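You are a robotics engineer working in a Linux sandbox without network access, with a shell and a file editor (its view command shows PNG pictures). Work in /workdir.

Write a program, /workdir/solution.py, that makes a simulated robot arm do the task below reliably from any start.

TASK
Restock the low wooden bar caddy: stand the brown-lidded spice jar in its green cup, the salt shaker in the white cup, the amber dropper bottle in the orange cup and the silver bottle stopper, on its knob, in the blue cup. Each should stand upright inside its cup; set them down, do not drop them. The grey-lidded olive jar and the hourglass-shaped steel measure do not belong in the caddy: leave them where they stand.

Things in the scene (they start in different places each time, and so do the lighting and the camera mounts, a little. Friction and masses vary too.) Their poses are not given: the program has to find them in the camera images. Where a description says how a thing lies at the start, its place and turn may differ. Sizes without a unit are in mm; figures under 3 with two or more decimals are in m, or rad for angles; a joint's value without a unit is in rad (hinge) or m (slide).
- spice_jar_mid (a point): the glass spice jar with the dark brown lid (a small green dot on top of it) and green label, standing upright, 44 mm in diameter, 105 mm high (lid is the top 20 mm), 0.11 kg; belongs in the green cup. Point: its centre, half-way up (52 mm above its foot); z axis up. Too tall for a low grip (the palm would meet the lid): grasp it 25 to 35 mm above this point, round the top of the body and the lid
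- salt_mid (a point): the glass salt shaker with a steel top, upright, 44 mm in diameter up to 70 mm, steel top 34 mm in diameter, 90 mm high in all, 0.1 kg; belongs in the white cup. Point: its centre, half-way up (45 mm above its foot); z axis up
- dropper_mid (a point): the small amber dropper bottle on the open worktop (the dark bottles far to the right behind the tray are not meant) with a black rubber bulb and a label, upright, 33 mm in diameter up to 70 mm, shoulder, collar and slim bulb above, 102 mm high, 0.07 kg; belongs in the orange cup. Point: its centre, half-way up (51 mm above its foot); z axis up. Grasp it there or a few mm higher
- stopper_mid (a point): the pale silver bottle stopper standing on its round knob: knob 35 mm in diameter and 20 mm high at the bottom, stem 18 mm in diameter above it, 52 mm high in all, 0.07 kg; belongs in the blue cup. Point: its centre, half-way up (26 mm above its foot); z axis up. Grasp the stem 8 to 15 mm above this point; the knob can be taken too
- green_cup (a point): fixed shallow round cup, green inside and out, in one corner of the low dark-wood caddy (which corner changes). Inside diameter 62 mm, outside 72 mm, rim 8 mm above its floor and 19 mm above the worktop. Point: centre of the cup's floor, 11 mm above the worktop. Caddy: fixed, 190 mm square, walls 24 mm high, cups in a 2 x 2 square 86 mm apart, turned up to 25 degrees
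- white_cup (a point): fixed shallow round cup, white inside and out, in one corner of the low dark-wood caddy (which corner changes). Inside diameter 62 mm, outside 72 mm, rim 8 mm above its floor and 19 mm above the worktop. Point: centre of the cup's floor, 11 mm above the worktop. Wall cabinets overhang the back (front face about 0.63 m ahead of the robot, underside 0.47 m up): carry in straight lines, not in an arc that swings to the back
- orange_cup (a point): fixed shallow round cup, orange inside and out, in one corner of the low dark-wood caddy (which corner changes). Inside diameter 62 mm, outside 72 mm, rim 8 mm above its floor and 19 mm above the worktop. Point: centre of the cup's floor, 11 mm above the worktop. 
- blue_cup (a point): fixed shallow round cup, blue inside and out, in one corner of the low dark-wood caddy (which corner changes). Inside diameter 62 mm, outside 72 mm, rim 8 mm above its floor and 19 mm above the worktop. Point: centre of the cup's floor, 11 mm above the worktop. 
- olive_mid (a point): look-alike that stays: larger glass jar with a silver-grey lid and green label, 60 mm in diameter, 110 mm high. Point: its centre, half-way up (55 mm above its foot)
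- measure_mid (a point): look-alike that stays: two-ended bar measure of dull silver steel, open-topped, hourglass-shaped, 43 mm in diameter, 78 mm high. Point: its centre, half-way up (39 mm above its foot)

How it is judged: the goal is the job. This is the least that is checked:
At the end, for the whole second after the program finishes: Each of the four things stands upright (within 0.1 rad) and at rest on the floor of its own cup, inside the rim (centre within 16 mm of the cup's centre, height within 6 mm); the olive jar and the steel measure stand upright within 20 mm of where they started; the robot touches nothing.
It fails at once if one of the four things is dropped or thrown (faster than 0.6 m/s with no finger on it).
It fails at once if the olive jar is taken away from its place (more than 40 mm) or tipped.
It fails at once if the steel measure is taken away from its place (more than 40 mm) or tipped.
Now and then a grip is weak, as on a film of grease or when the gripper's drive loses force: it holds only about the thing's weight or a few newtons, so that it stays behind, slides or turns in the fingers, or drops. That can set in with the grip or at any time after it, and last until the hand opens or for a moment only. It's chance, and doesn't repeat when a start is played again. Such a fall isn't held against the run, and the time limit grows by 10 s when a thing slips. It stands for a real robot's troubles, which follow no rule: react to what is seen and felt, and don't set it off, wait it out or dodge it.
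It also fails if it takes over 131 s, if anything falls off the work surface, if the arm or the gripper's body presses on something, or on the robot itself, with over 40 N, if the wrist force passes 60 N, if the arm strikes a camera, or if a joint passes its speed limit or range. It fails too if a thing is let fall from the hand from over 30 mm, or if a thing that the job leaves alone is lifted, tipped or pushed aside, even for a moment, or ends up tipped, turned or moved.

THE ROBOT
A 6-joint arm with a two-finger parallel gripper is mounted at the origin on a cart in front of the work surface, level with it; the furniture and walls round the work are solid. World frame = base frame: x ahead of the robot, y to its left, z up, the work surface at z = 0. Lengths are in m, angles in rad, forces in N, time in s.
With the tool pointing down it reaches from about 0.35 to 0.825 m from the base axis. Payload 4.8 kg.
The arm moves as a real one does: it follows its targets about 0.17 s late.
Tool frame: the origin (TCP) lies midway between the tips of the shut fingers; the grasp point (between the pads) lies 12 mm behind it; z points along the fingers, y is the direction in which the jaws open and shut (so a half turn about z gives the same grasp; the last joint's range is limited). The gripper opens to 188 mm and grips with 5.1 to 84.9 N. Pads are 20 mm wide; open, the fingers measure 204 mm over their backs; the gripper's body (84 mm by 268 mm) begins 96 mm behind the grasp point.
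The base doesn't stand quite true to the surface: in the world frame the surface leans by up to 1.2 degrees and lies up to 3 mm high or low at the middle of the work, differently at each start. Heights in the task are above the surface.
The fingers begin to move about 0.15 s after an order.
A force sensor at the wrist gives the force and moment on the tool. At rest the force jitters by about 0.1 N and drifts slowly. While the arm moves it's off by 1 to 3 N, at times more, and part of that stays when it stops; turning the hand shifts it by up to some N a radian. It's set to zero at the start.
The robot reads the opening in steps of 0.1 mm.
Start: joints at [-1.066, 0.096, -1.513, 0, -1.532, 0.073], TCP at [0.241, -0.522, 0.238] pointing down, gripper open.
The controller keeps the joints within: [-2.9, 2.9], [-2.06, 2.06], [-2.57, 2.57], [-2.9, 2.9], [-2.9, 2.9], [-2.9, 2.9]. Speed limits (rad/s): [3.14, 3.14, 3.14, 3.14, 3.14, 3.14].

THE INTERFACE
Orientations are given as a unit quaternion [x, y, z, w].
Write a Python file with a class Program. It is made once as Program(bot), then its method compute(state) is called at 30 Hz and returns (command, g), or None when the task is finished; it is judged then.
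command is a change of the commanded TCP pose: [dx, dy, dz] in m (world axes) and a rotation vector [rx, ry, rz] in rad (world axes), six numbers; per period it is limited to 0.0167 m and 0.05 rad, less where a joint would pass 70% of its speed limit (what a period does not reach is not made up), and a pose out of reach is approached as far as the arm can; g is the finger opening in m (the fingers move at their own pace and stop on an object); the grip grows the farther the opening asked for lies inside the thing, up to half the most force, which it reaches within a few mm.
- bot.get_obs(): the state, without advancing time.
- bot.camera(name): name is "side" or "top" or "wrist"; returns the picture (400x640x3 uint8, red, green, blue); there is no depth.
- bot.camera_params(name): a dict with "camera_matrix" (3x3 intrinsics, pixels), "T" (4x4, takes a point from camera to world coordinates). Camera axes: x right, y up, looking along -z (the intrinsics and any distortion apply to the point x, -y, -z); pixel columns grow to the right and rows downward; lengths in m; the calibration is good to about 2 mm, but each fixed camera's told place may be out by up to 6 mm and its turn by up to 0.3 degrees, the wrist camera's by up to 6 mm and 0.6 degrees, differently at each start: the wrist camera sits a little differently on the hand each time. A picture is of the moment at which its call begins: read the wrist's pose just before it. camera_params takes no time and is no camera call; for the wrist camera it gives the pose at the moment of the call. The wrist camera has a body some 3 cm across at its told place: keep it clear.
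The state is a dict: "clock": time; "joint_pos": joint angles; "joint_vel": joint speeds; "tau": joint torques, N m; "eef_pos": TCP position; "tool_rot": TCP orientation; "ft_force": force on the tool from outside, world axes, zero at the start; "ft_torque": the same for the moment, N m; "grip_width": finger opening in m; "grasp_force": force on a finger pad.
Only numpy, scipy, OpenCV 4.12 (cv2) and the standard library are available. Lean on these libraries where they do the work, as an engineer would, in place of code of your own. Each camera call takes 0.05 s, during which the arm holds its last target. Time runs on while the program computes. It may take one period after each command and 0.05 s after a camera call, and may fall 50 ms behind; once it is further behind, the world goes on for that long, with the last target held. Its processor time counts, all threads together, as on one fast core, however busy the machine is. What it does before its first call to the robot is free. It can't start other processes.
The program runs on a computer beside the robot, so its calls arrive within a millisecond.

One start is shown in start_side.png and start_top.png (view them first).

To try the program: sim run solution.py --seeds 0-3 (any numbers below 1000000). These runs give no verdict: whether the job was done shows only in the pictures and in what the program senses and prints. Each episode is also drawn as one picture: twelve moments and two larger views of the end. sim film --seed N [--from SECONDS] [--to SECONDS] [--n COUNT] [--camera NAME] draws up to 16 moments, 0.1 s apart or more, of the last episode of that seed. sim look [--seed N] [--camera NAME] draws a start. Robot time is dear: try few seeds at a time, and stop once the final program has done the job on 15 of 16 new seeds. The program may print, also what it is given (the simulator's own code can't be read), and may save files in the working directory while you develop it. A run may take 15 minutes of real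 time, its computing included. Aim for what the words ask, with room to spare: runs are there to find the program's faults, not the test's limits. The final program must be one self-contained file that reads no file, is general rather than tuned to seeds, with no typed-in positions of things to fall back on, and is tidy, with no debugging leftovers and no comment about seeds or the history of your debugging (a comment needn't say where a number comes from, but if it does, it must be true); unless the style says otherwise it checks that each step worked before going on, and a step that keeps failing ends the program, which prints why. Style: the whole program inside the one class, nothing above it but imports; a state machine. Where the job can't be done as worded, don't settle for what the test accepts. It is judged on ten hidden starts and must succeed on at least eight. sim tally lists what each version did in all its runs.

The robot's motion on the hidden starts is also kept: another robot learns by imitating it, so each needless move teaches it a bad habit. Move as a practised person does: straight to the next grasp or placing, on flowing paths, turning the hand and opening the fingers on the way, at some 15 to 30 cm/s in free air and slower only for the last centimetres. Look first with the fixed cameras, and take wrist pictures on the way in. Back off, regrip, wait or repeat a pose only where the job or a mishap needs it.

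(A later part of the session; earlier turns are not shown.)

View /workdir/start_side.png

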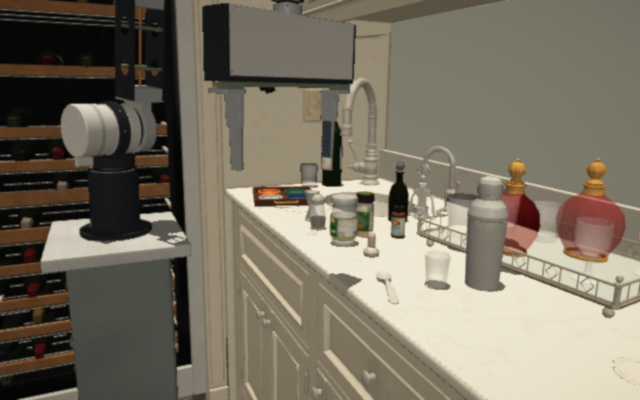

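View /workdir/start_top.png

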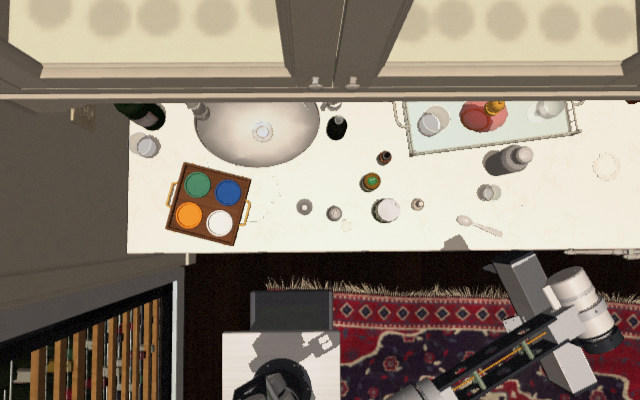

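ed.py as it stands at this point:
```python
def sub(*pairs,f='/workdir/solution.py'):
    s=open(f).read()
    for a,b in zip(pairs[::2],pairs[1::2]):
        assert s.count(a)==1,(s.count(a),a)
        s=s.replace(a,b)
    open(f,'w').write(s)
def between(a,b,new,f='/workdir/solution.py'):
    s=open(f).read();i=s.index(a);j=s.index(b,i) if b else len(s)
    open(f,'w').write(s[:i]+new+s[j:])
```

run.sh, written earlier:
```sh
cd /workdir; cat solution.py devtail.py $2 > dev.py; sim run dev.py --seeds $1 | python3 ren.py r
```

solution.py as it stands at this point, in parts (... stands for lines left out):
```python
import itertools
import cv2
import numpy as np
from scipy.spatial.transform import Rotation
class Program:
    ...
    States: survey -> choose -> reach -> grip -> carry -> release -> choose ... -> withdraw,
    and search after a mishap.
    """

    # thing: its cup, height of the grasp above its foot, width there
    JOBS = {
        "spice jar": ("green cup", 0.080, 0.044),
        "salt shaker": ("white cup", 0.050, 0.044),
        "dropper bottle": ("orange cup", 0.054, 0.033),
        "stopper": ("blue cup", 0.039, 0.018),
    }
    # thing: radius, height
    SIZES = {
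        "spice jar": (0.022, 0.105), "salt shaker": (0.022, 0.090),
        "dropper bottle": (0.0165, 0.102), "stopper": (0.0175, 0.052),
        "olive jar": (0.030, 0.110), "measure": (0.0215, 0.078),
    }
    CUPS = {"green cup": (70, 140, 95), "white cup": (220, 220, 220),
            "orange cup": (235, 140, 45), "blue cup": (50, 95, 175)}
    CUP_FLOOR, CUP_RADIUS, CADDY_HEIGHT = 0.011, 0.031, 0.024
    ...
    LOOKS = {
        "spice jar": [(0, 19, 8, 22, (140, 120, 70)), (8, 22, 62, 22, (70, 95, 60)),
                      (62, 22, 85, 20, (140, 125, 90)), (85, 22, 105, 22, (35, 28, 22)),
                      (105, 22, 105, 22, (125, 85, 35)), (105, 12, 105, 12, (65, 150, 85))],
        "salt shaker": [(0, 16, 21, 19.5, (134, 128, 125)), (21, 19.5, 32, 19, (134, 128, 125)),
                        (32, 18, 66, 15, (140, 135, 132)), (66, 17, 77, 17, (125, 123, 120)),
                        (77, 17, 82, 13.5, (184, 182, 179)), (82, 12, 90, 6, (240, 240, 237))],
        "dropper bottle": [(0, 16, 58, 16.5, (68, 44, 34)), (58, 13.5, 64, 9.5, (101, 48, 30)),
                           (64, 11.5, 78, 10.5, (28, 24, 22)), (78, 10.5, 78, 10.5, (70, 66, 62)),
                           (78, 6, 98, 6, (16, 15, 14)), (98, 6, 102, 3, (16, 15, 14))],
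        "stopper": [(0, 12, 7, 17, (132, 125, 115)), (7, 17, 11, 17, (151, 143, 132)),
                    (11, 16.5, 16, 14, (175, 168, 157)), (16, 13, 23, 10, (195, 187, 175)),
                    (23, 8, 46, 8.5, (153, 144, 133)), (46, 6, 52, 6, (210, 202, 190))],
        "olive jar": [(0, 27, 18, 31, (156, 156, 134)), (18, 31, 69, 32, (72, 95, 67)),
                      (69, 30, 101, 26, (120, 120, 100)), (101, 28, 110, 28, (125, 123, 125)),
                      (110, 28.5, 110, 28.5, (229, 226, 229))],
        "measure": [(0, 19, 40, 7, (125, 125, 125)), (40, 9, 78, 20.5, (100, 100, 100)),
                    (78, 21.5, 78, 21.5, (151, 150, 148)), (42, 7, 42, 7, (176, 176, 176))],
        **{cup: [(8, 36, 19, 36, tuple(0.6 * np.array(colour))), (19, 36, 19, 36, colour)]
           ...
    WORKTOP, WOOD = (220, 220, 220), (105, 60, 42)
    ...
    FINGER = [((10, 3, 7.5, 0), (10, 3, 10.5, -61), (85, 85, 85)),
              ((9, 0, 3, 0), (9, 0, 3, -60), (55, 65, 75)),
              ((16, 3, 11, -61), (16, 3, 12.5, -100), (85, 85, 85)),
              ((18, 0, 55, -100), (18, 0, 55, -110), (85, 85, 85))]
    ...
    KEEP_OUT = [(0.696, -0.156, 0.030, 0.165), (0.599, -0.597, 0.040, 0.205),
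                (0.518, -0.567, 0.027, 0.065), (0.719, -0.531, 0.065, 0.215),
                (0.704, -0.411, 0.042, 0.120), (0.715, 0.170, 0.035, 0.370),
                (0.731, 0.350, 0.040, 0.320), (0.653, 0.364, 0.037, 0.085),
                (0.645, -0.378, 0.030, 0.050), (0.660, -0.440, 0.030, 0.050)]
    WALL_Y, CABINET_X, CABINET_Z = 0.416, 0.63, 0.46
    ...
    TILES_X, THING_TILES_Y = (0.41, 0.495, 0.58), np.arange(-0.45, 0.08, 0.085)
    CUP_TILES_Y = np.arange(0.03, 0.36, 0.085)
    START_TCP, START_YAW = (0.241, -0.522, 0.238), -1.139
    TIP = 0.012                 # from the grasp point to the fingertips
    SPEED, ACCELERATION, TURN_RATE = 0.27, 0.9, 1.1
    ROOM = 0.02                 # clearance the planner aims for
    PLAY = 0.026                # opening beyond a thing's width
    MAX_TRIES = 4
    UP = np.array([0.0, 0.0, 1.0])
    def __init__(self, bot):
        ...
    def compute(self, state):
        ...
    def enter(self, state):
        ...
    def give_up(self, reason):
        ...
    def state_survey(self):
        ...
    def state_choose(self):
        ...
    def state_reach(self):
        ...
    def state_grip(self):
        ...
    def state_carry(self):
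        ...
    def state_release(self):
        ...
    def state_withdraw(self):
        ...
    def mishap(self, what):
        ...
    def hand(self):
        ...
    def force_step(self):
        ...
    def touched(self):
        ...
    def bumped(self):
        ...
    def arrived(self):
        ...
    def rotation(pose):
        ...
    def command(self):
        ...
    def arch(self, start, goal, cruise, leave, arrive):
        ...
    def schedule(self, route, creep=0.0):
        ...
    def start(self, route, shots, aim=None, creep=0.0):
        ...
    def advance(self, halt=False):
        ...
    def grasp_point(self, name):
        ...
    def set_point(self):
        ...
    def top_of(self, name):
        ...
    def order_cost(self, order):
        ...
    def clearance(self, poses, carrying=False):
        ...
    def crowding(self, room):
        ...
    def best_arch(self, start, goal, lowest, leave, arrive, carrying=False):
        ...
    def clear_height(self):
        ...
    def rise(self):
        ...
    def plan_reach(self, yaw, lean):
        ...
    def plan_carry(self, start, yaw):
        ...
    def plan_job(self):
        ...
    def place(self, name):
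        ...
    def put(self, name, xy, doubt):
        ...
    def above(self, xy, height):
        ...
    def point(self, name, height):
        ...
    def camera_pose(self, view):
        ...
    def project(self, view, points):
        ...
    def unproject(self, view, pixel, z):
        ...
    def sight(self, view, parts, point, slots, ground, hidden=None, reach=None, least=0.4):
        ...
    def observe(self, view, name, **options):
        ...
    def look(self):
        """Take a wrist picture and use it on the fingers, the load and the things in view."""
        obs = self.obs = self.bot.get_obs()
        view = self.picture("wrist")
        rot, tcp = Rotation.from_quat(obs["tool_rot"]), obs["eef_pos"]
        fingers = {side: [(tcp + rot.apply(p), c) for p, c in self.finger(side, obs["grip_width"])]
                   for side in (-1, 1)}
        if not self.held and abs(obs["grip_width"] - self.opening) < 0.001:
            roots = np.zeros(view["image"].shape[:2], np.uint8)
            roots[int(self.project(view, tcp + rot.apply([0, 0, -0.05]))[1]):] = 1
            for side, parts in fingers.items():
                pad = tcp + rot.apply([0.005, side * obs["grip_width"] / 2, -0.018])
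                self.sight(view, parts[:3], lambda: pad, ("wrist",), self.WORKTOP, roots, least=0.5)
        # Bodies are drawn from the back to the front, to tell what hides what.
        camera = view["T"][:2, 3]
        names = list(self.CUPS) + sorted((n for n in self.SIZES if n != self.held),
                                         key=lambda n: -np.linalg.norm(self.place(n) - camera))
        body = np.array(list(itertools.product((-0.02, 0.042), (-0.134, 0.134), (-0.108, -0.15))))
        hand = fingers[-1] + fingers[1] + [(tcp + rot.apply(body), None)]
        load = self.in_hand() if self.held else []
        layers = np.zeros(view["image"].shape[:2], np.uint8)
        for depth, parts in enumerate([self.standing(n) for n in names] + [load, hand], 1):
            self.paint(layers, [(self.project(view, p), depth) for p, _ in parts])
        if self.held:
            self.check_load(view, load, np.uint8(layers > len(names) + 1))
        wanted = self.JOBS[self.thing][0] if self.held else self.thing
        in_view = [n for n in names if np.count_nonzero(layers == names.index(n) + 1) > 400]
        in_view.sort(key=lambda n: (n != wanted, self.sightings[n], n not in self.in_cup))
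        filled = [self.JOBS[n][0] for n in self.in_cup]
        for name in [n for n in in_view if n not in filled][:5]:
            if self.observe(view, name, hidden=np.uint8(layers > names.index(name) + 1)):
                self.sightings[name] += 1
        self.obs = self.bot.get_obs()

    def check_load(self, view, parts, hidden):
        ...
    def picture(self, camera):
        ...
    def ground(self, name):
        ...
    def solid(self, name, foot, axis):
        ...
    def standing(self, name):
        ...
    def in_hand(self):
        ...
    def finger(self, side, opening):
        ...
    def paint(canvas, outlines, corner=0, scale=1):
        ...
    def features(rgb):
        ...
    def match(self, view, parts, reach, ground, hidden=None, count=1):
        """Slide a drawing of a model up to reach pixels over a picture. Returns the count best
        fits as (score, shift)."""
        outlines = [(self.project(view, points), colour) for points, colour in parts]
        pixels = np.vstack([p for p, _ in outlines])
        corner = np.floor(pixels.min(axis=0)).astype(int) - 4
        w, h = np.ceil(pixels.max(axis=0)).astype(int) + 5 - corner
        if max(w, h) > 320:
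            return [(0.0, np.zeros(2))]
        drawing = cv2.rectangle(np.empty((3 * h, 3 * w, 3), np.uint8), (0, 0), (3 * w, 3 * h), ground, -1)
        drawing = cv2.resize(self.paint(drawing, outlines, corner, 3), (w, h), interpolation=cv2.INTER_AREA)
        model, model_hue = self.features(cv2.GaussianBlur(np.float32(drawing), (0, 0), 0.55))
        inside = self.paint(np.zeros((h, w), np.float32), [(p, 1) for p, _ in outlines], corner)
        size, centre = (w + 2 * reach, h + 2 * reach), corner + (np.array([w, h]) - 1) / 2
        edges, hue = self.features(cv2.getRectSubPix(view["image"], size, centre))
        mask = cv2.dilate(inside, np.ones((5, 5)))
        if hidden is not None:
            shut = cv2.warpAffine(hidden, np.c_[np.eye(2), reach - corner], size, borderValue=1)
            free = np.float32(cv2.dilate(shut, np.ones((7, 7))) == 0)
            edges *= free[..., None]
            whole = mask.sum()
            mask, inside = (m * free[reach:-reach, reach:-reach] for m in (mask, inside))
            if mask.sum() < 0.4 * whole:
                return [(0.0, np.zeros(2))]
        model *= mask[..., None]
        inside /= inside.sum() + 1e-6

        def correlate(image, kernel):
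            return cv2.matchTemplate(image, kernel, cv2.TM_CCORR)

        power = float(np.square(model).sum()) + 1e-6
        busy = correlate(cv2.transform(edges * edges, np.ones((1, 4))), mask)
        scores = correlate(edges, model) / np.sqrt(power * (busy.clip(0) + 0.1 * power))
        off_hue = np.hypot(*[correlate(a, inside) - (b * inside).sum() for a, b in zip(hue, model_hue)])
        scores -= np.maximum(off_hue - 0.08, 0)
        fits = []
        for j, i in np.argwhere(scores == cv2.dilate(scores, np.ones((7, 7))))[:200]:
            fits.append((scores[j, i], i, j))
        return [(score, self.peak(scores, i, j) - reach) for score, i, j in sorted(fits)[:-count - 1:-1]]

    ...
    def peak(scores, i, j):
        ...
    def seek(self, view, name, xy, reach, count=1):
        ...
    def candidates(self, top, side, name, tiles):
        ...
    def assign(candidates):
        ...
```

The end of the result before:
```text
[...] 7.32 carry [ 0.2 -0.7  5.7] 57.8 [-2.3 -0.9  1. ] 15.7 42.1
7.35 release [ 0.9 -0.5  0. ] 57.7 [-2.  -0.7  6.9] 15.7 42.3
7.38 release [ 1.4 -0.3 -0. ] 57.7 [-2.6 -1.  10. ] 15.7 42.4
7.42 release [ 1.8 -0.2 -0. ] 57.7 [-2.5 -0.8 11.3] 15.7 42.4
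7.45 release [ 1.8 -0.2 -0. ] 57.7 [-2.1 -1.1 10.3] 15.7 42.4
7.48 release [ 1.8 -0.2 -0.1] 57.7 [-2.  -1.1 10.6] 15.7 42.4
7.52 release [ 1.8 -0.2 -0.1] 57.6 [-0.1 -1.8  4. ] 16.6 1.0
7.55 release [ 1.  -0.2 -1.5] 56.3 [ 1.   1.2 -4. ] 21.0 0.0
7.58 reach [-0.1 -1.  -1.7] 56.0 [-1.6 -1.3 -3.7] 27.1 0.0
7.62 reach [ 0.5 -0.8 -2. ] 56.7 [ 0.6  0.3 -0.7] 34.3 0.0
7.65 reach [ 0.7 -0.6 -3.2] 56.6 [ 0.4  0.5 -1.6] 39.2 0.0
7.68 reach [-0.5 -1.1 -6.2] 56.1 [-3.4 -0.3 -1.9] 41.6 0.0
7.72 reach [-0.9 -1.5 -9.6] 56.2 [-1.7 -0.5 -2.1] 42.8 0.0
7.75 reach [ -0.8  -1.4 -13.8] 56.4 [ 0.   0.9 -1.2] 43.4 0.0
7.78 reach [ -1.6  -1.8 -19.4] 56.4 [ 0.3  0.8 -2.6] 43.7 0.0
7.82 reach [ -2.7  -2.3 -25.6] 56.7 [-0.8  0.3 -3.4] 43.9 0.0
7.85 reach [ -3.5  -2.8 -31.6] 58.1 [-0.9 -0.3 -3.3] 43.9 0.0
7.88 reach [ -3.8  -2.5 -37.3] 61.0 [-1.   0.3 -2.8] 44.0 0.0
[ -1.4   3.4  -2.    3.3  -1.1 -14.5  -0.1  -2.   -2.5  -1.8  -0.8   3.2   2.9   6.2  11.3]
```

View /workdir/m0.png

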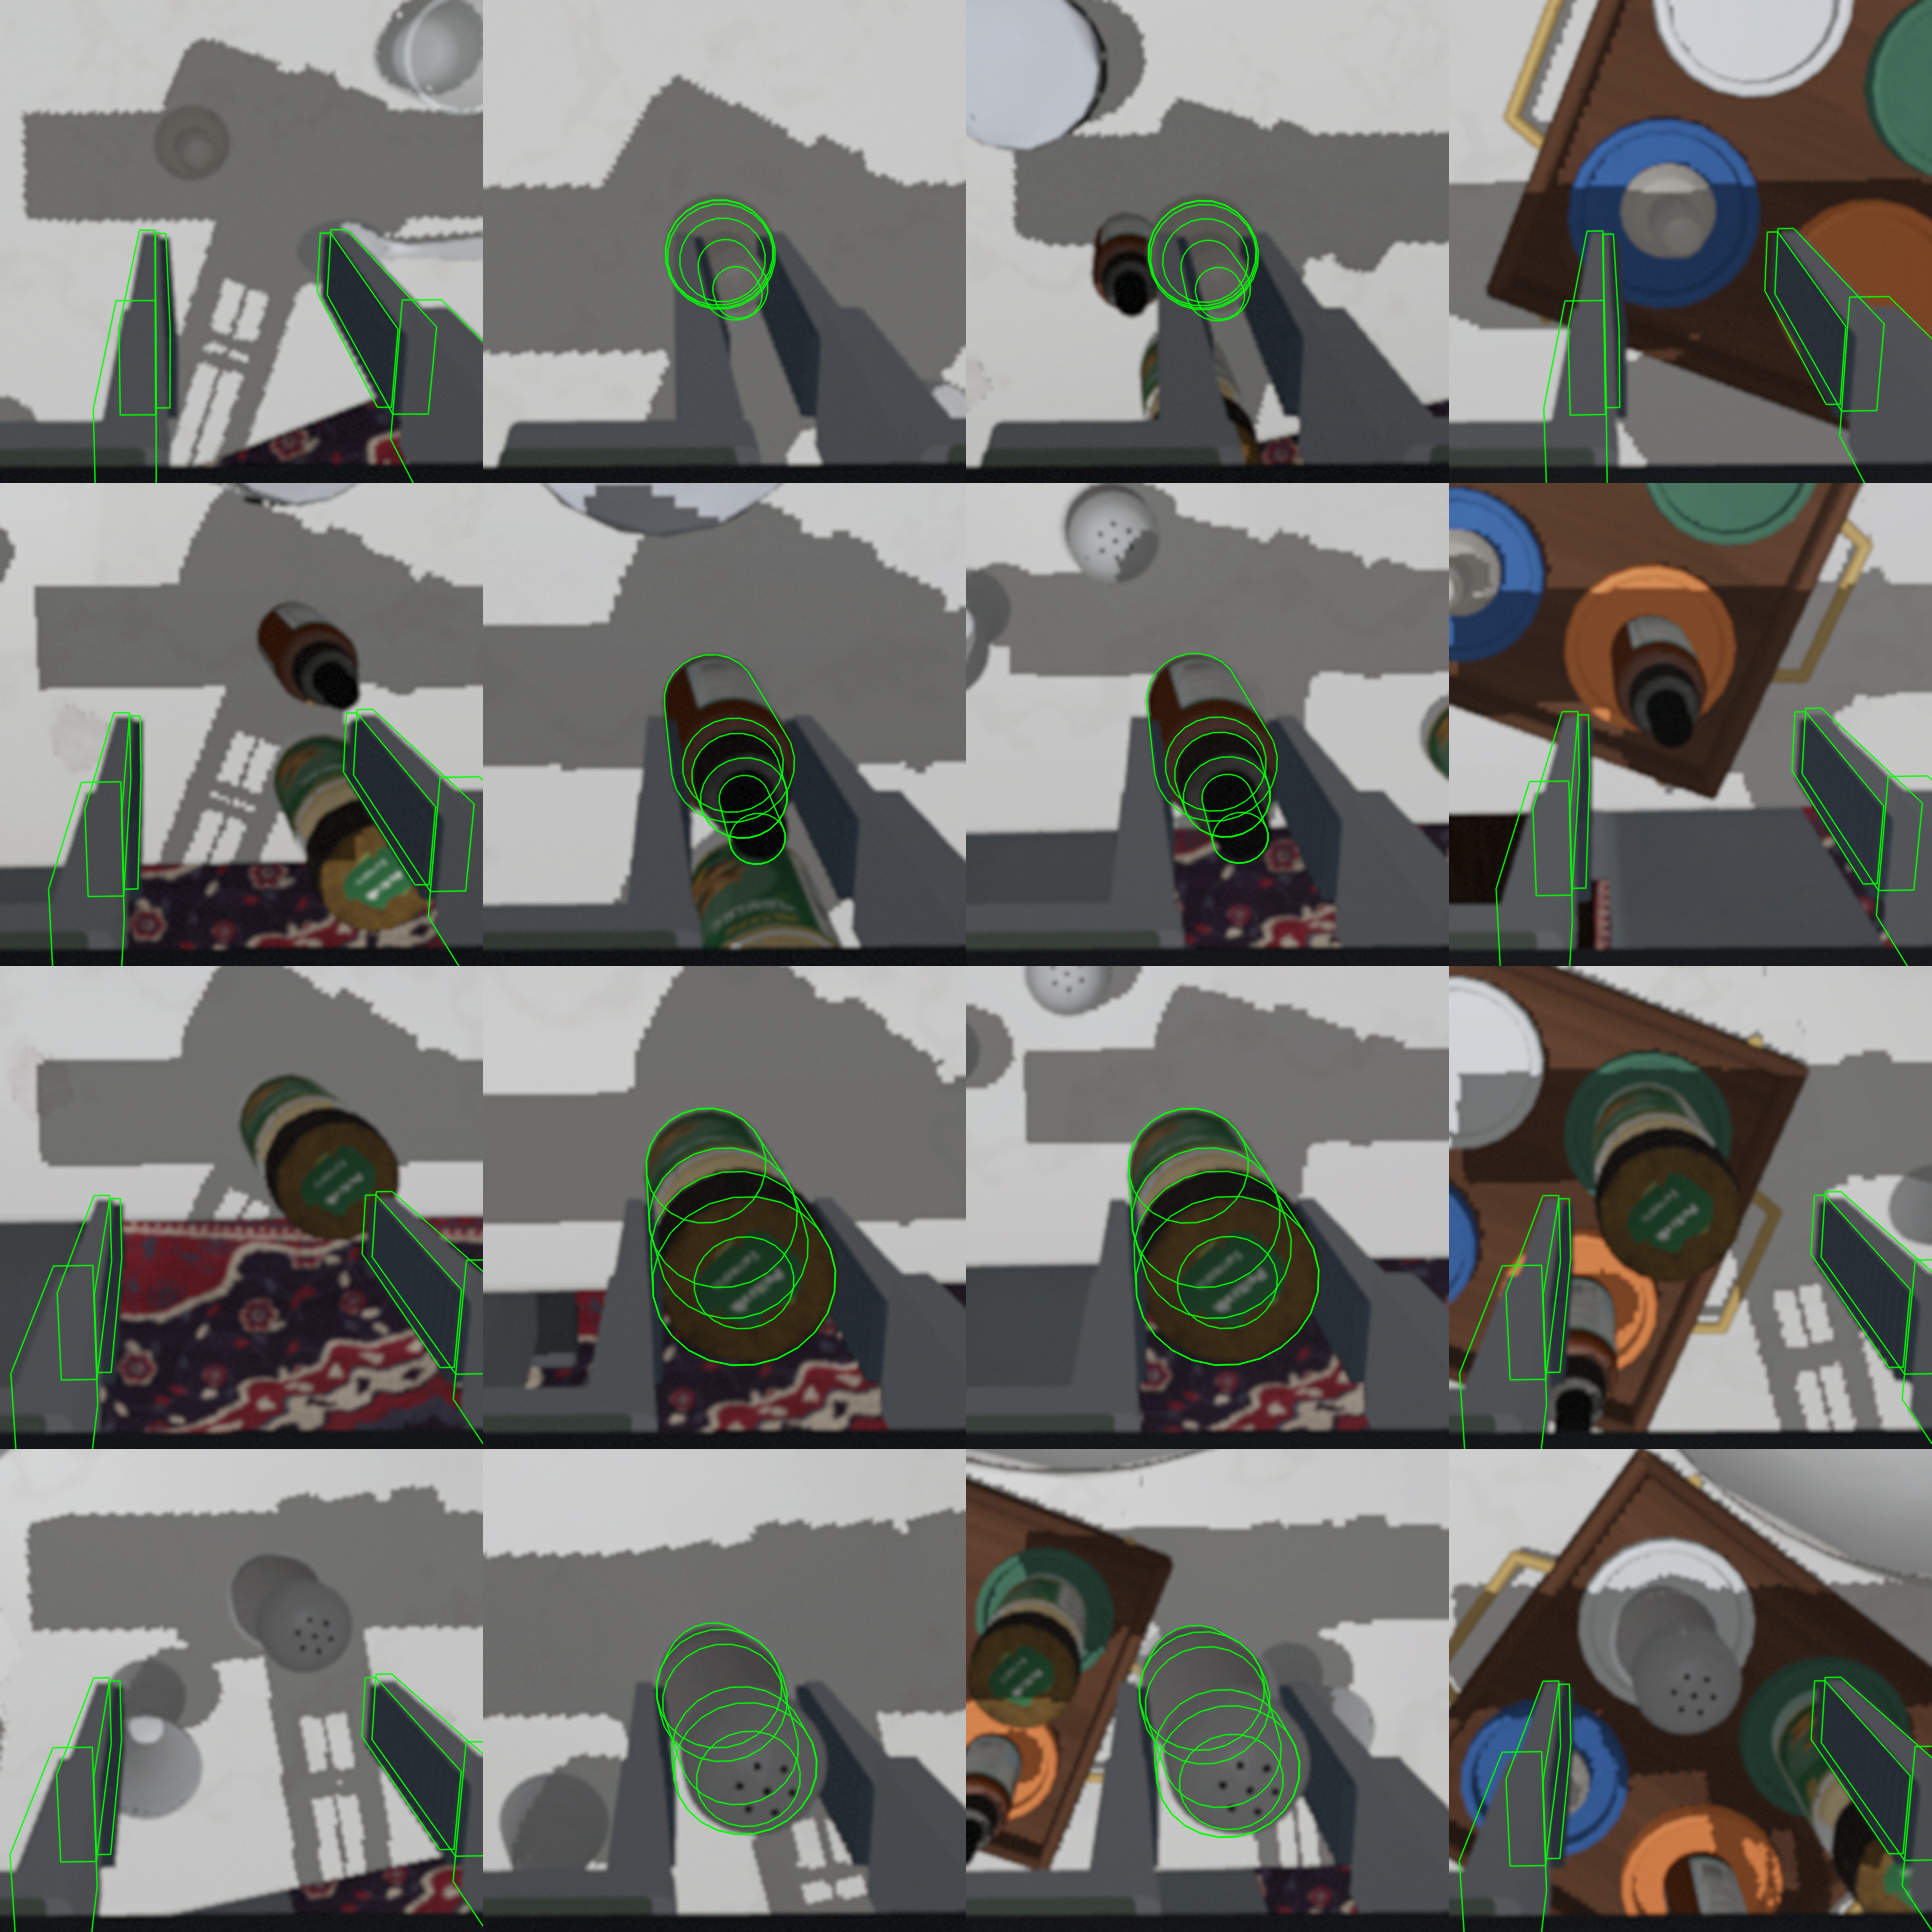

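```bash
cd /workdir; python3 - <<'E'
from ed import *
sub("(-0.02, 0.042), (-0.134, 0.134), (-0.108, -0.15)","(-0.02, 0.022), (-0.134, 0.134), (-0.123, -0.15)",
"self.sight(view, parts[:3],","self.sight(view, parts[:2],",
"if mask.sum() < 0.4 * whole","if mask.sum() < 0.3 * whole",
'("white cup", 0.050, 0.044)','("white cup", 0.054, 0.040)',
'''        for depth, parts in enumerate(''','''        for depth, parts in enumerate(''',
"[[:3]]" if 0 else "rot.apply([0, 0, -0.05])","rot.apply([0, 0, -0.052])")
E
bash run.sh 1-6; python3 an.py s 1 2 3 4 5 6;  python3 an.py p 2
```

```text
seed 1: ran (26.72 s, 0.73 s of it while the program computed)
  peaks (forces smoothed over 0.04 s; joint_speed as a share of its limit): {'wrist_N': 12.48, 'joint_speed': 0.21}
  printed:
    {'spice jar': 7, 'salt shaker': 0, 'dropper bottle': 7, 'stopper': 15, 'olive jar': 13, 'measure': 8, 'green cup': 4, 'white cup': 17, 'orange cup': 10, 'blue cup': 10}
seed 2: ran (27.13 s, 0.7 s of it while the program computed)
  peaks (forces smoothed over 0.04 s; joint_speed as a share of its limit): {'wrist_N': 11.73, 'joint_speed': 0.3}
  printed:
    {'spice jar': 7, 'salt shaker': 15, 'dropper bottle': 11, 'stopper': 1, 'olive jar': 12, 'measure': 20, 'green cup': 14, 'white cup': 4, 'orange cup': 5, 'blue cup': 17}
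seed 3: ran (27.42 s, 0.71 s of it while the program computed)
  peaks (forces smoothed over 0.04 s; joint_speed as a share of its limit): {'wrist_N': 12.49, 'joint_speed': 0.28}
  printed:
    {'spice jar': 16, 'salt shaker': 0, 'dropper bottle': 7, 'stopper': 10, 'olive jar': 9, 'measure': 8, 'green cup': 4, 'white cup': 16, 'orange cup': 7, 'blue cup': 9}
seed 4: ran (31.81 s, 0.76 s of it while the program computed)
  peaks (forces smoothed over 0.04 s; joint_speed as a share of its limit): {'wrist_N': 9.96, 'joint_speed': 0.26}
  printed:
    {'spice jar': 12, 'salt shaker': 1, 'dropper bottle': 7, 'stopper': 23, 'olive jar': 21, 'measure': 19, 'green cup': 9, 'white cup': 19, 'orange cup': 14, 'blue cup': 2}
seed 5: ran (28.48 s, 0.73 s of it while the program computed)
  peaks (forces smoothed over 0.04 s; joint_speed as a share of its limit): {'wrist_N': 11.28, 'joint_speed': 0.22}
  printed:
    {'spice jar': 11, 'salt shaker': 1, 'dropper bottle': 5, 'stopper': 12, 'olive jar': 18, 'measure': 15, 'green cup': 3, 'white cup': 20, 'orange cup': 13, 'blue cup': 9}
seed 6: ran (25.14 s, 0.71 s of it while the program computed)
  peaks (forces smoothed over 0.04 s; joint_speed as a share of its limit): {'wrist_N': 13.3, 'joint_speed': 0.27}
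  printed:
    {'spice jar': 1, 'salt shaker': 14, 'dropper bottle': 15, 'stopper': 8, 'olive jar': 10, 'measure': 10, 'green cup': 14, 'white cup': 8, 'orange cup': 3, 'blue cup': 10}
seed 1 drawn, picture: /workdir/pics/film_71_1.png
seed 2 drawn, picture: /workdir/pics/film_71_2.png
seed 3 drawn, picture: /workdir/pics/film_71_3.png
seed 4 drawn, picture: /workdir/pics/film_71_4.png
seed 5 drawn, picture: /workdir/pics/film_71_5.png
seed 6 drawn, picture: /workdir/pics/film_71_6.png
6 run
== seed 1 max cpu 53 ms first 0.74
0.87 reach spice jar w 188.1 f 0.0 
3.32 grip spice jar w 70.0 f 0.0 
3.77 carry spice jar w 43.1 f 42.4 
7.23 release spice jar w 43.1 f 42.4 h 0.6 xy [ 0.6 -0.2] Fmax 8.4
7.47 reach stopper w 54.5 f 0.0 
10.02 grip stopper w 44.0 f 0.0 
10.47 carry stopper w 15.8 f 42.4 
12.27 release stopper w 15.8 f 42.5 h 0.6 xy [-0.3 -0.8] Fmax 13.4
12.50 reach dropper bottle w 27.4 f 0.0 
15.10 grip dropper bottle w 59.0 f 0.0 
15.55 carry dropper bottle w 31.3 f 42.4 
18.18 release dropper bottle w 31.3 f 42.5 h -0.8 xy [-0.7  0.7] Fmax 10.2
18.42 reach salt shaker w 42.7 f 0.0 
21.28 grip salt shaker w 66.0 f 0.0 
21.73 carry salt shaker w 36.7 f 42.0 
24.43 release salt shaker w 36.7 f 43.2 h 1.2 xy [-2.4  2.3] Fmax 10.1
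24.67 withdraw salt shaker w 48.2 f 0.0 
25.32 finished salt shaker w 66.0 f 0.0 
== seed 2 max cpu 53 ms first 0.71
0.83 reach salt shaker w 188.1 f 0.0 
3.18 grip salt shaker w 66.0 f 0.0 
3.63 carry salt shaker w 36.4 f 41.9 
7.82 release salt shaker w 36.4 f 42.6 h 2.3 xy [ 0.  -1.7] Fmax 12.3
8.05 reach dropper bottle w 47.8 f 0.0 
10.42 grip dropper bottle w 59.0 f 0.0 
10.87 carry dropper bottle w 31.4 f 42.4 
12.47 release dropper bottle w 31.4 f 42.5 h 0.4 xy [-0.3 -0.4] Fmax 10.2
12.70 reach spice jar w 43.0 f 0.0 
15.27 grip spice jar w 70.0 f 0.0 
15.72 carry spice jar w 43.1 f 42.4 
17.50 release spice jar w 43.3 f 42.5 h 30.1 xy [ -1.3 -12.1] Fmax 7.8
17.73 reach stopper w 54.7 f 0.0 
20.77 grip stopper w 44.0 f 0.0 
21.22 carry stopper w 15.9 f 42.2 
24.95 release stopper w 15.9 f 42.3 h -1.4 xy [0.8 0.6] Fmax 9.7
25.18 withdraw stopper w 27.4 f 0.0 
25.73 finished stopper w 44.0 f 0.0 
== seed 3 max cpu 50 ms first 0.72
0.84 reach spice jar w 188.1 f 0.0 
2.61 grip spice jar w 70.0 f 0.0 
3.06 carry spice jar w 43.2 f 42.4 
6.69 release spice jar w 43.2 f 42.4 h 3.9 xy [ 0.7 -0.9] Fmax 11.8
6.92 reach stopper w 54.6 f 0.0 
9.62 grip stopper w 44.0 f 0.0 
10.07 carry stopper w 16.4 f 42.4 
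13.43 release stopper w 16.4 f 42.5 h -2.1 xy [0.2 2.7] Fmax 9.6
13.66 reach dropper bottle w 27.9 f 0.0 
16.52 grip dropper bottle w 59.0 f 0.0 
16.98 carry dropper bottle w 31.2 f 42.4 
18.93 release dropper bottle w 31.2 f 42.4 h -0.2 xy [0.1 2.3] Fmax 11.4
19.16 reach salt shaker w 42.7 f 0.0 
21.54 grip salt shaker w 66.0 f 0.0 
21.99 carry salt shaker w 36.7 f 42.1 
25.14 release salt shaker w 36.5 f 42.5 h 0.4 xy [-1.1  2.9] Fmax 12.6
25.38 withdraw salt shaker w 48.0 f 0.0 
26.02 finished salt shaker w 66.0 f 0.0 
== seed 4 max cpu 49 ms first 0.74
0.84 reach stopper w 188.1 f 0.0 
2.88 grip stopper w 44.0 f 0.0 
3.33 carry stopper w 16.3 f 41.8 
6.78 release stopper w 16.3 f 41.9 h -0.6 xy [-0.3 -0.8] Fmax 8.9
7.01 reach spice jar w 27.8 f 0.0 
9.61 grip spice jar w 70.0 f 0.0 
10.06 carry spice jar w 43.0 f 42.5 
13.34 release spice jar w 43.0 f 42.5 h 0.6 xy [-1.   1.4] Fmax 8.5
13.57 reach dropper bottle w 54.4 f 0.0 
17.29 grip dropper bottle w 59.0 f 0.0 
17.74 carry dropper bottle w 31.4 f 42.4 
21.09 release dropper bottle w 31.4 f 42.5 h -1.6 xy [-0.   2.5] Fmax 8.9
21.32 reach salt shaker w 42.8 f 0.0 
24.88 grip salt shaker w 66.0 f 0.0 
25.32 carry salt shaker w 37.3 f 41.9 
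29.48 release salt shaker w 37.3 f 42.4 h -1.1 xy [0.3 2.4] Fmax 9.6
29.71 withdraw salt shaker w 48.8 f 0.0 
30.36 finished salt shaker w 66.0 f 0.0 
== seed 5 max cpu 49 ms first 0.77
0.87 reach spice jar w 188.1 f 0.0 
2.80 grip spice jar w 70.0 f 0.0 
3.25 carry spice jar w 43.1 f 42.5 
6.88 release spice jar w 43.1 f 42.4 h 3.6 xy [ 1.1 -0.3] Fmax 10.5
7.12 reach stopper w 54.5 f 0.0 
9.58 grip stopper w 44.0 f 0.0 
10.03 carry stopper w 16.2 f 42.4 
13.25 release stopper w 16.2 f 42.5 h 0.8 xy [ 0.9 -0. ] Fmax 11.3
13.48 reach dropper bottle w 27.7 f 0.0 
16.38 grip dropper bottle w 59.0 f 0.0 
16.83 carry dropper bottle w 31.2 f 42.5 
19.50 release dropper bottle w 31.2 f 42.4 h 1.6 xy [ 1.  -0.4] Fmax 10.0
19.73 reach salt shaker w 42.7 f 0.0 
23.05 grip salt shaker w 66.0 f 0.0 
23.50 carry salt shaker w 36.7 f 42.1 
26.20 release salt shaker w 36.7 f 42.4 h 2.2 xy [0.8 0.1] Fmax 9.6
26.43 withdraw salt shaker w 48.2 f 0.0 
27.08 finished salt shaker w 66.0 f 0.0 
== seed 6 max cpu 54 ms first 0.72
0.84 reach dropper bottle w 188.1 f 0.0 
2.98 grip dropper bottle w 59.0 f 0.0 
3.42 carry dropper bottle w 31.5 f 42.4 
6.67 release dropper bottle w 31.5 f 42.5 h -2.2 xy [-0.4 -0.9] Fmax 12.8
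6.91 reach salt shaker w 43.0 f 0.0 
8.74 grip salt shaker w 66.0 f 0.0 
9.19 carry salt shaker w 36.3 f 42.1 
10.76 release salt shaker w 36.3 f 42.5 h 0.6 xy [-0.7 -0.1] Fmax 13.5
10.99 reach stopper w 47.7 f 0.0 
13.21 grip stopper w 44.0 f 0.0 
13.66 carry stopper w 16.3 f 42.3 
16.29 release stopper w 16.3 f 42.4 h -0.7 xy [-0.1  2.4] Fmax 12.5
16.52 reach spice jar w 27.8 f 0.0 
19.26 grip spice jar w 70.0 f 0.0 
19.71 carry spice jar w 43.1 f 42.4 
22.89 release spice jar w 43.1 f 42.4 h -0.2 xy [-0.9  2.4] Fmax 10.4
23.12 withdraw spice jar w 54.5 f 0.0 
23.74 finished spice jar w 70.0 f 0.0 
1.47 reach salt salt 0.62[6.8 6.8] spic 0.61[3.3 2.5] stop 0.71[ 2.1 -0.2] oliv 0.52[-0.1  0.8]
1.92 reach salt fing 0.38[-1.8 -0.1] fing 0.33[ 3.9 12.1] salt 0.68[ 0.1 -0.1] meas 0.69[1.1 1.9] spic 0.62[0.2 0.5] stop 0.71[ 0.8 -0.4] oliv 0.64[-0.8 -0.3]
2.30 reach salt fing 0.71[-1.2  3.3] fing 0.70[0.6 2.3] salt 0.67[-0.  -0.7] meas 0.74[0.6 0.3] spic 0.58[0.3 0.1] stop 0.72[ 0.1 -0.8] oliv 0.68[ 0.  -0.7]
3.58 grip salt load 0.46[-1.1 -0.9] spic 0.00[0. 0.] stop 0.63[ 0.3 -0.6] oliv 0.59[1.  0.8]
4.27 carry salt load 0.49[-1.5 -1.4] meas 0.00[0. 0.] spic 0.58[-1.  -0.3] stop 0.71[-0.4 -0.1] oliv 0.64[0.1 0.2]
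4.72 carry salt load 0.35[-1.4 -1.6] drop 0.61[-2.3 -0.1] meas 0.66[-0.5 -0.3] spic 0.68[-0.3  0.1] stop 0.72[-0.6 -0.2] oliv 0.60[-0.8  0. ]
5.17 carry salt load 0.37[-1.8 -1.7] gree 0.65[0.4 1.1] oran 0.00[0. 0.] drop 0.75[0.8 0.2] meas 0.68[ 0.1 -0.1] spic 0.64[-0.2 -0.2]
5.62 carry salt load 0.35[-1.1 -1.4] whit 0.76[1.6 1.1] oran 0.41[1.5 1.2] gree 0.54[0.  0.3] drop 0.78[0.2 0.1] meas 0.58[ 0.2 -0.3]
6.07 carry salt load 0.40[-1.  -1.1] whit 0.70[0.7 0.6] blue 0.64[-0.8 -0.8] oran 0.45[0.7 0.8] gree 0.54[0.3 0.5] drop 0.77[-0.1  0. ]
6.52 carry salt load 0.42[-1.  -0.7] whit 0.71[0.8 0.6] blue 0.55[0.1 0.4] oran 0.47[0.4 0.6] gree 0.54[0.2 0.3] spic 0.00[0. 0.]
6.97 carry salt load 0.32[-1.3 -0.8] whit 0.73[0.9 0.6] blue 0.50[0.4 0.4] gree 0.56[0.6 0.8]
8.62 reach drop fing 0.57[-0.8  0.4] fing 0.29[ 0.  -0.7] salt 0.45[ 1.2 -0.1] oran 0.50[1.6 2. ] blue 0.49[1.3 1.4] gree 0.56[0.5 1.7]
9.17 reach drop fing 0.45[-0.1 -2. ] fing 0.53[ 0.3 -0.3] drop 0.00[0. 0.] salt 0.46[1.3 0.7] oran 0.43[1.4 0.5] blue 0.51[1.8 0.7] meas 0.72[0.8 1.5]
9.62 reach drop fing 0.72[-0.2 -0.5] fing 0.68[0.8 1. ] drop 0.74[ 0.5 -0.2] salt 0.49[-1.5  0.3] oran 0.40[ 1.4 -0.1] blue 0.50[1.3 0.1] gree 0.48[ 1.6 -0. ]
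9.80 reach drop fing 0.73[-0.3 -0.5] fing 0.68[-0.   0.3] drop 0.76[ 0.  -0.4] salt 0.49[-1.3  0.2] oran 0.39[ 1.1 -0.3] blue 0.50[ 0.6 -0. ] spic 0.52[1.1 0.4]
10.82 grip drop load 0.62[-0.7 -2.6] oran 0.36[ 1.3 -0.4] meas 0.53[-0.3 -0.9] gree 0.42[ 0.5 -0.3] blue 0.71[-0.5 -0.1] spic 0.00[0. 0.]
11.40 carry drop load 0.62[-0.7 -2.7] oran 0.40[-0.2 -0.2] salt 0.47[-3.2 -0.1] spic 0.00[0. 0.] meas 0.54[-0.8 -0.5] gree 0.46[-0.6 -0.3]
11.85 carry drop load 0.56[-0.6 -2.8] oran 0.39[-0.1 -0.1] salt 0.37[-1.3  0.7] blue 0.46[-1.2 -0. ] meas 0.70[-0.8 -0.5] gree 0.45[-1.1 -0.2]
13.33 reach spic fing 0.54[-0.4 -1. ] fing 0.71[-0.   0.5] drop 0.69[-1.1 -1.9] salt 0.41[0.6 0.5] blue 0.45[ 0.4 -0.1] meas 0.00[0. 0.] gree 0.44[ 0.5 -0.2]
13.88 reach spic fing 0.75[-0.3 -0.2] fing 0.75[0.4 0.6] spic 0.53[ 4.4 -0. ] drop 0.55[ 2.1 -0.7] salt 0.51[0.6 0.2] meas 0.75[ 1.4 -0.3] blue 0.52[ 1.1 -0.4]
14.33 reach spic fing 0.77[-0.2 -0.3] fing 0.73[0.3 0.6] spic 0.59[ 0.7 -0.2] drop 0.55[ 2.2 -0.5] oliv 0.00[0. 0.] stop 0.75[-0.8 -0.5] salt 0.51[-0.9  0.7]
14.75 reach spic fing 0.72[-0.3 -0.4] fing 0.69[0.3 0.8] spic 0.60[ 1.1 -0.7] drop 0.50[0.2 0.4] oliv 0.40[0.7 0.2] stop 0.71[-0.3 -0.6] meas 0.00[0. 0.]
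15.67 grip spic load 0.46[-0.3 -1.3] oliv 0.36[-0.6  0.1] stop 0.63[-1.  -0.9] meas 0.00[0. 0.]
16.48 carry spic load 0.29[ -3.8 -10.5] gree 0.52[ 0.2 -0.3] drop 0.35[-1.3 -0. ] oliv 0.37[-1.1  0.2] stop 0.74[-1.7 -0.1] meas 0.00[0. 0.]
16.93 carry spic load 0.30[ -4.  -10.1] gree 0.53[-0.5 -0.3] drop 0.40[-1.5 -0.3] salt 0.52[-2.3  1. ] stop 0.79[-2.4  0.1] meas 0.00[0. 0.]
17.38 carry spic load 0.26[ -3.7 -10.7] gree 0.49[-0.4  0.2] drop 0.38[-1.5  0.1] salt 0.47[-0.8  0.8] meas 0.74[-0.9  0. ] blue 0.51[-1.2 -0.1]
18.10 reach stop fing 0.49[-0.1 -0.8] fing 0.73[0.2 0.9] spic 0.47[-1.3 -4.7] drop 0.52[-1.3 -0. ] salt 0.49[0.6 0.8] meas 0.67[0.8 0.3] blue 0.50[ 0.  -0.1]
18.98 reach stop fing 0.83[-0.1 -0.2] fing 0.74[-0.2  0.4] stop 0.80[0.2 0. ] spic 0.48[1.  0.2] drop 0.55[ 1.7 -0.2] oliv 0.00[0. 0.] salt 0.44[0.3 0.5]
19.43 reach stop fing 0.81[-0.  -0.6] fing 0.75[-0.1  0.3] stop 0.81[0.8 0.2] spic 0.00[0. 0.] drop 0.00[0. 0.] oliv 0.47[1.2 0.7] meas 0.67[ 1.4 -0.2]
19.85 reach stop fing 0.83[-0.1 -0.2] fing 0.75[-0.2  0.3] stop 0.68[1.  0.1] oliv 0.54[0.4 0.2] meas 0.66[ 1.4 -0.3]
21.17 grip stop load 0.59[0.1 0.9] oliv 0.39[-1.5 -0.1] meas 0.63[ 0.1 -0.2]
21.75 carry stop load 0.43[-0.6  0.6] oliv 0.51[-0.5  0.1] meas 0.69[-0.7 -0. ]
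22.20 carry stop load 0.55[-0.2  1. ] oliv 0.55[-0.8  0. ] meas 0.71[-0.7 -0.2]
22.65 carry stop load 0.53[-0.4  1.2] blue 0.71[-0.2  0.4] spic 0.50[-1.7 -0.5] drop 0.55[-0.5 -0.2] oliv 0.47[-1.1  0.3] meas 0.64[-0.8 -0.4]
23.10 carry stop load 0.51[-0.3  1.3] blue 0.54[-0.   0.3] spic 0.52[-1.4  0.1] drop 0.56[-1.  -0.1] salt 0.49[-1.3  0.2] oliv 0.00[0. 0.]
23.55 carry stop load 0.35[-0.7  0.9] blue 0.55[-1.  -0.3] spic 0.46[-1.1 -0.1] drop 0.55[-1.4 -0.1] salt 0.49[-1.   0.1] meas 0.76[-0.6 -0.1]
24.00 carry stop load 0.24[ 0.3 18.8] blue 0.51[-0.6 -0.2] spic 0.47[-1.4 -0. ] drop 0.49[-1.1  0. ] salt 0.64[ 0.7 -0.8] meas 0.64[-0.5 -0.2]
25.68 withdraw stop fing 0.34[ 0. -6.] fing 0.25[0.1 0.6] stop 0.72[-1.4 -1.2] spic 0.46[0.7 0.2]
```

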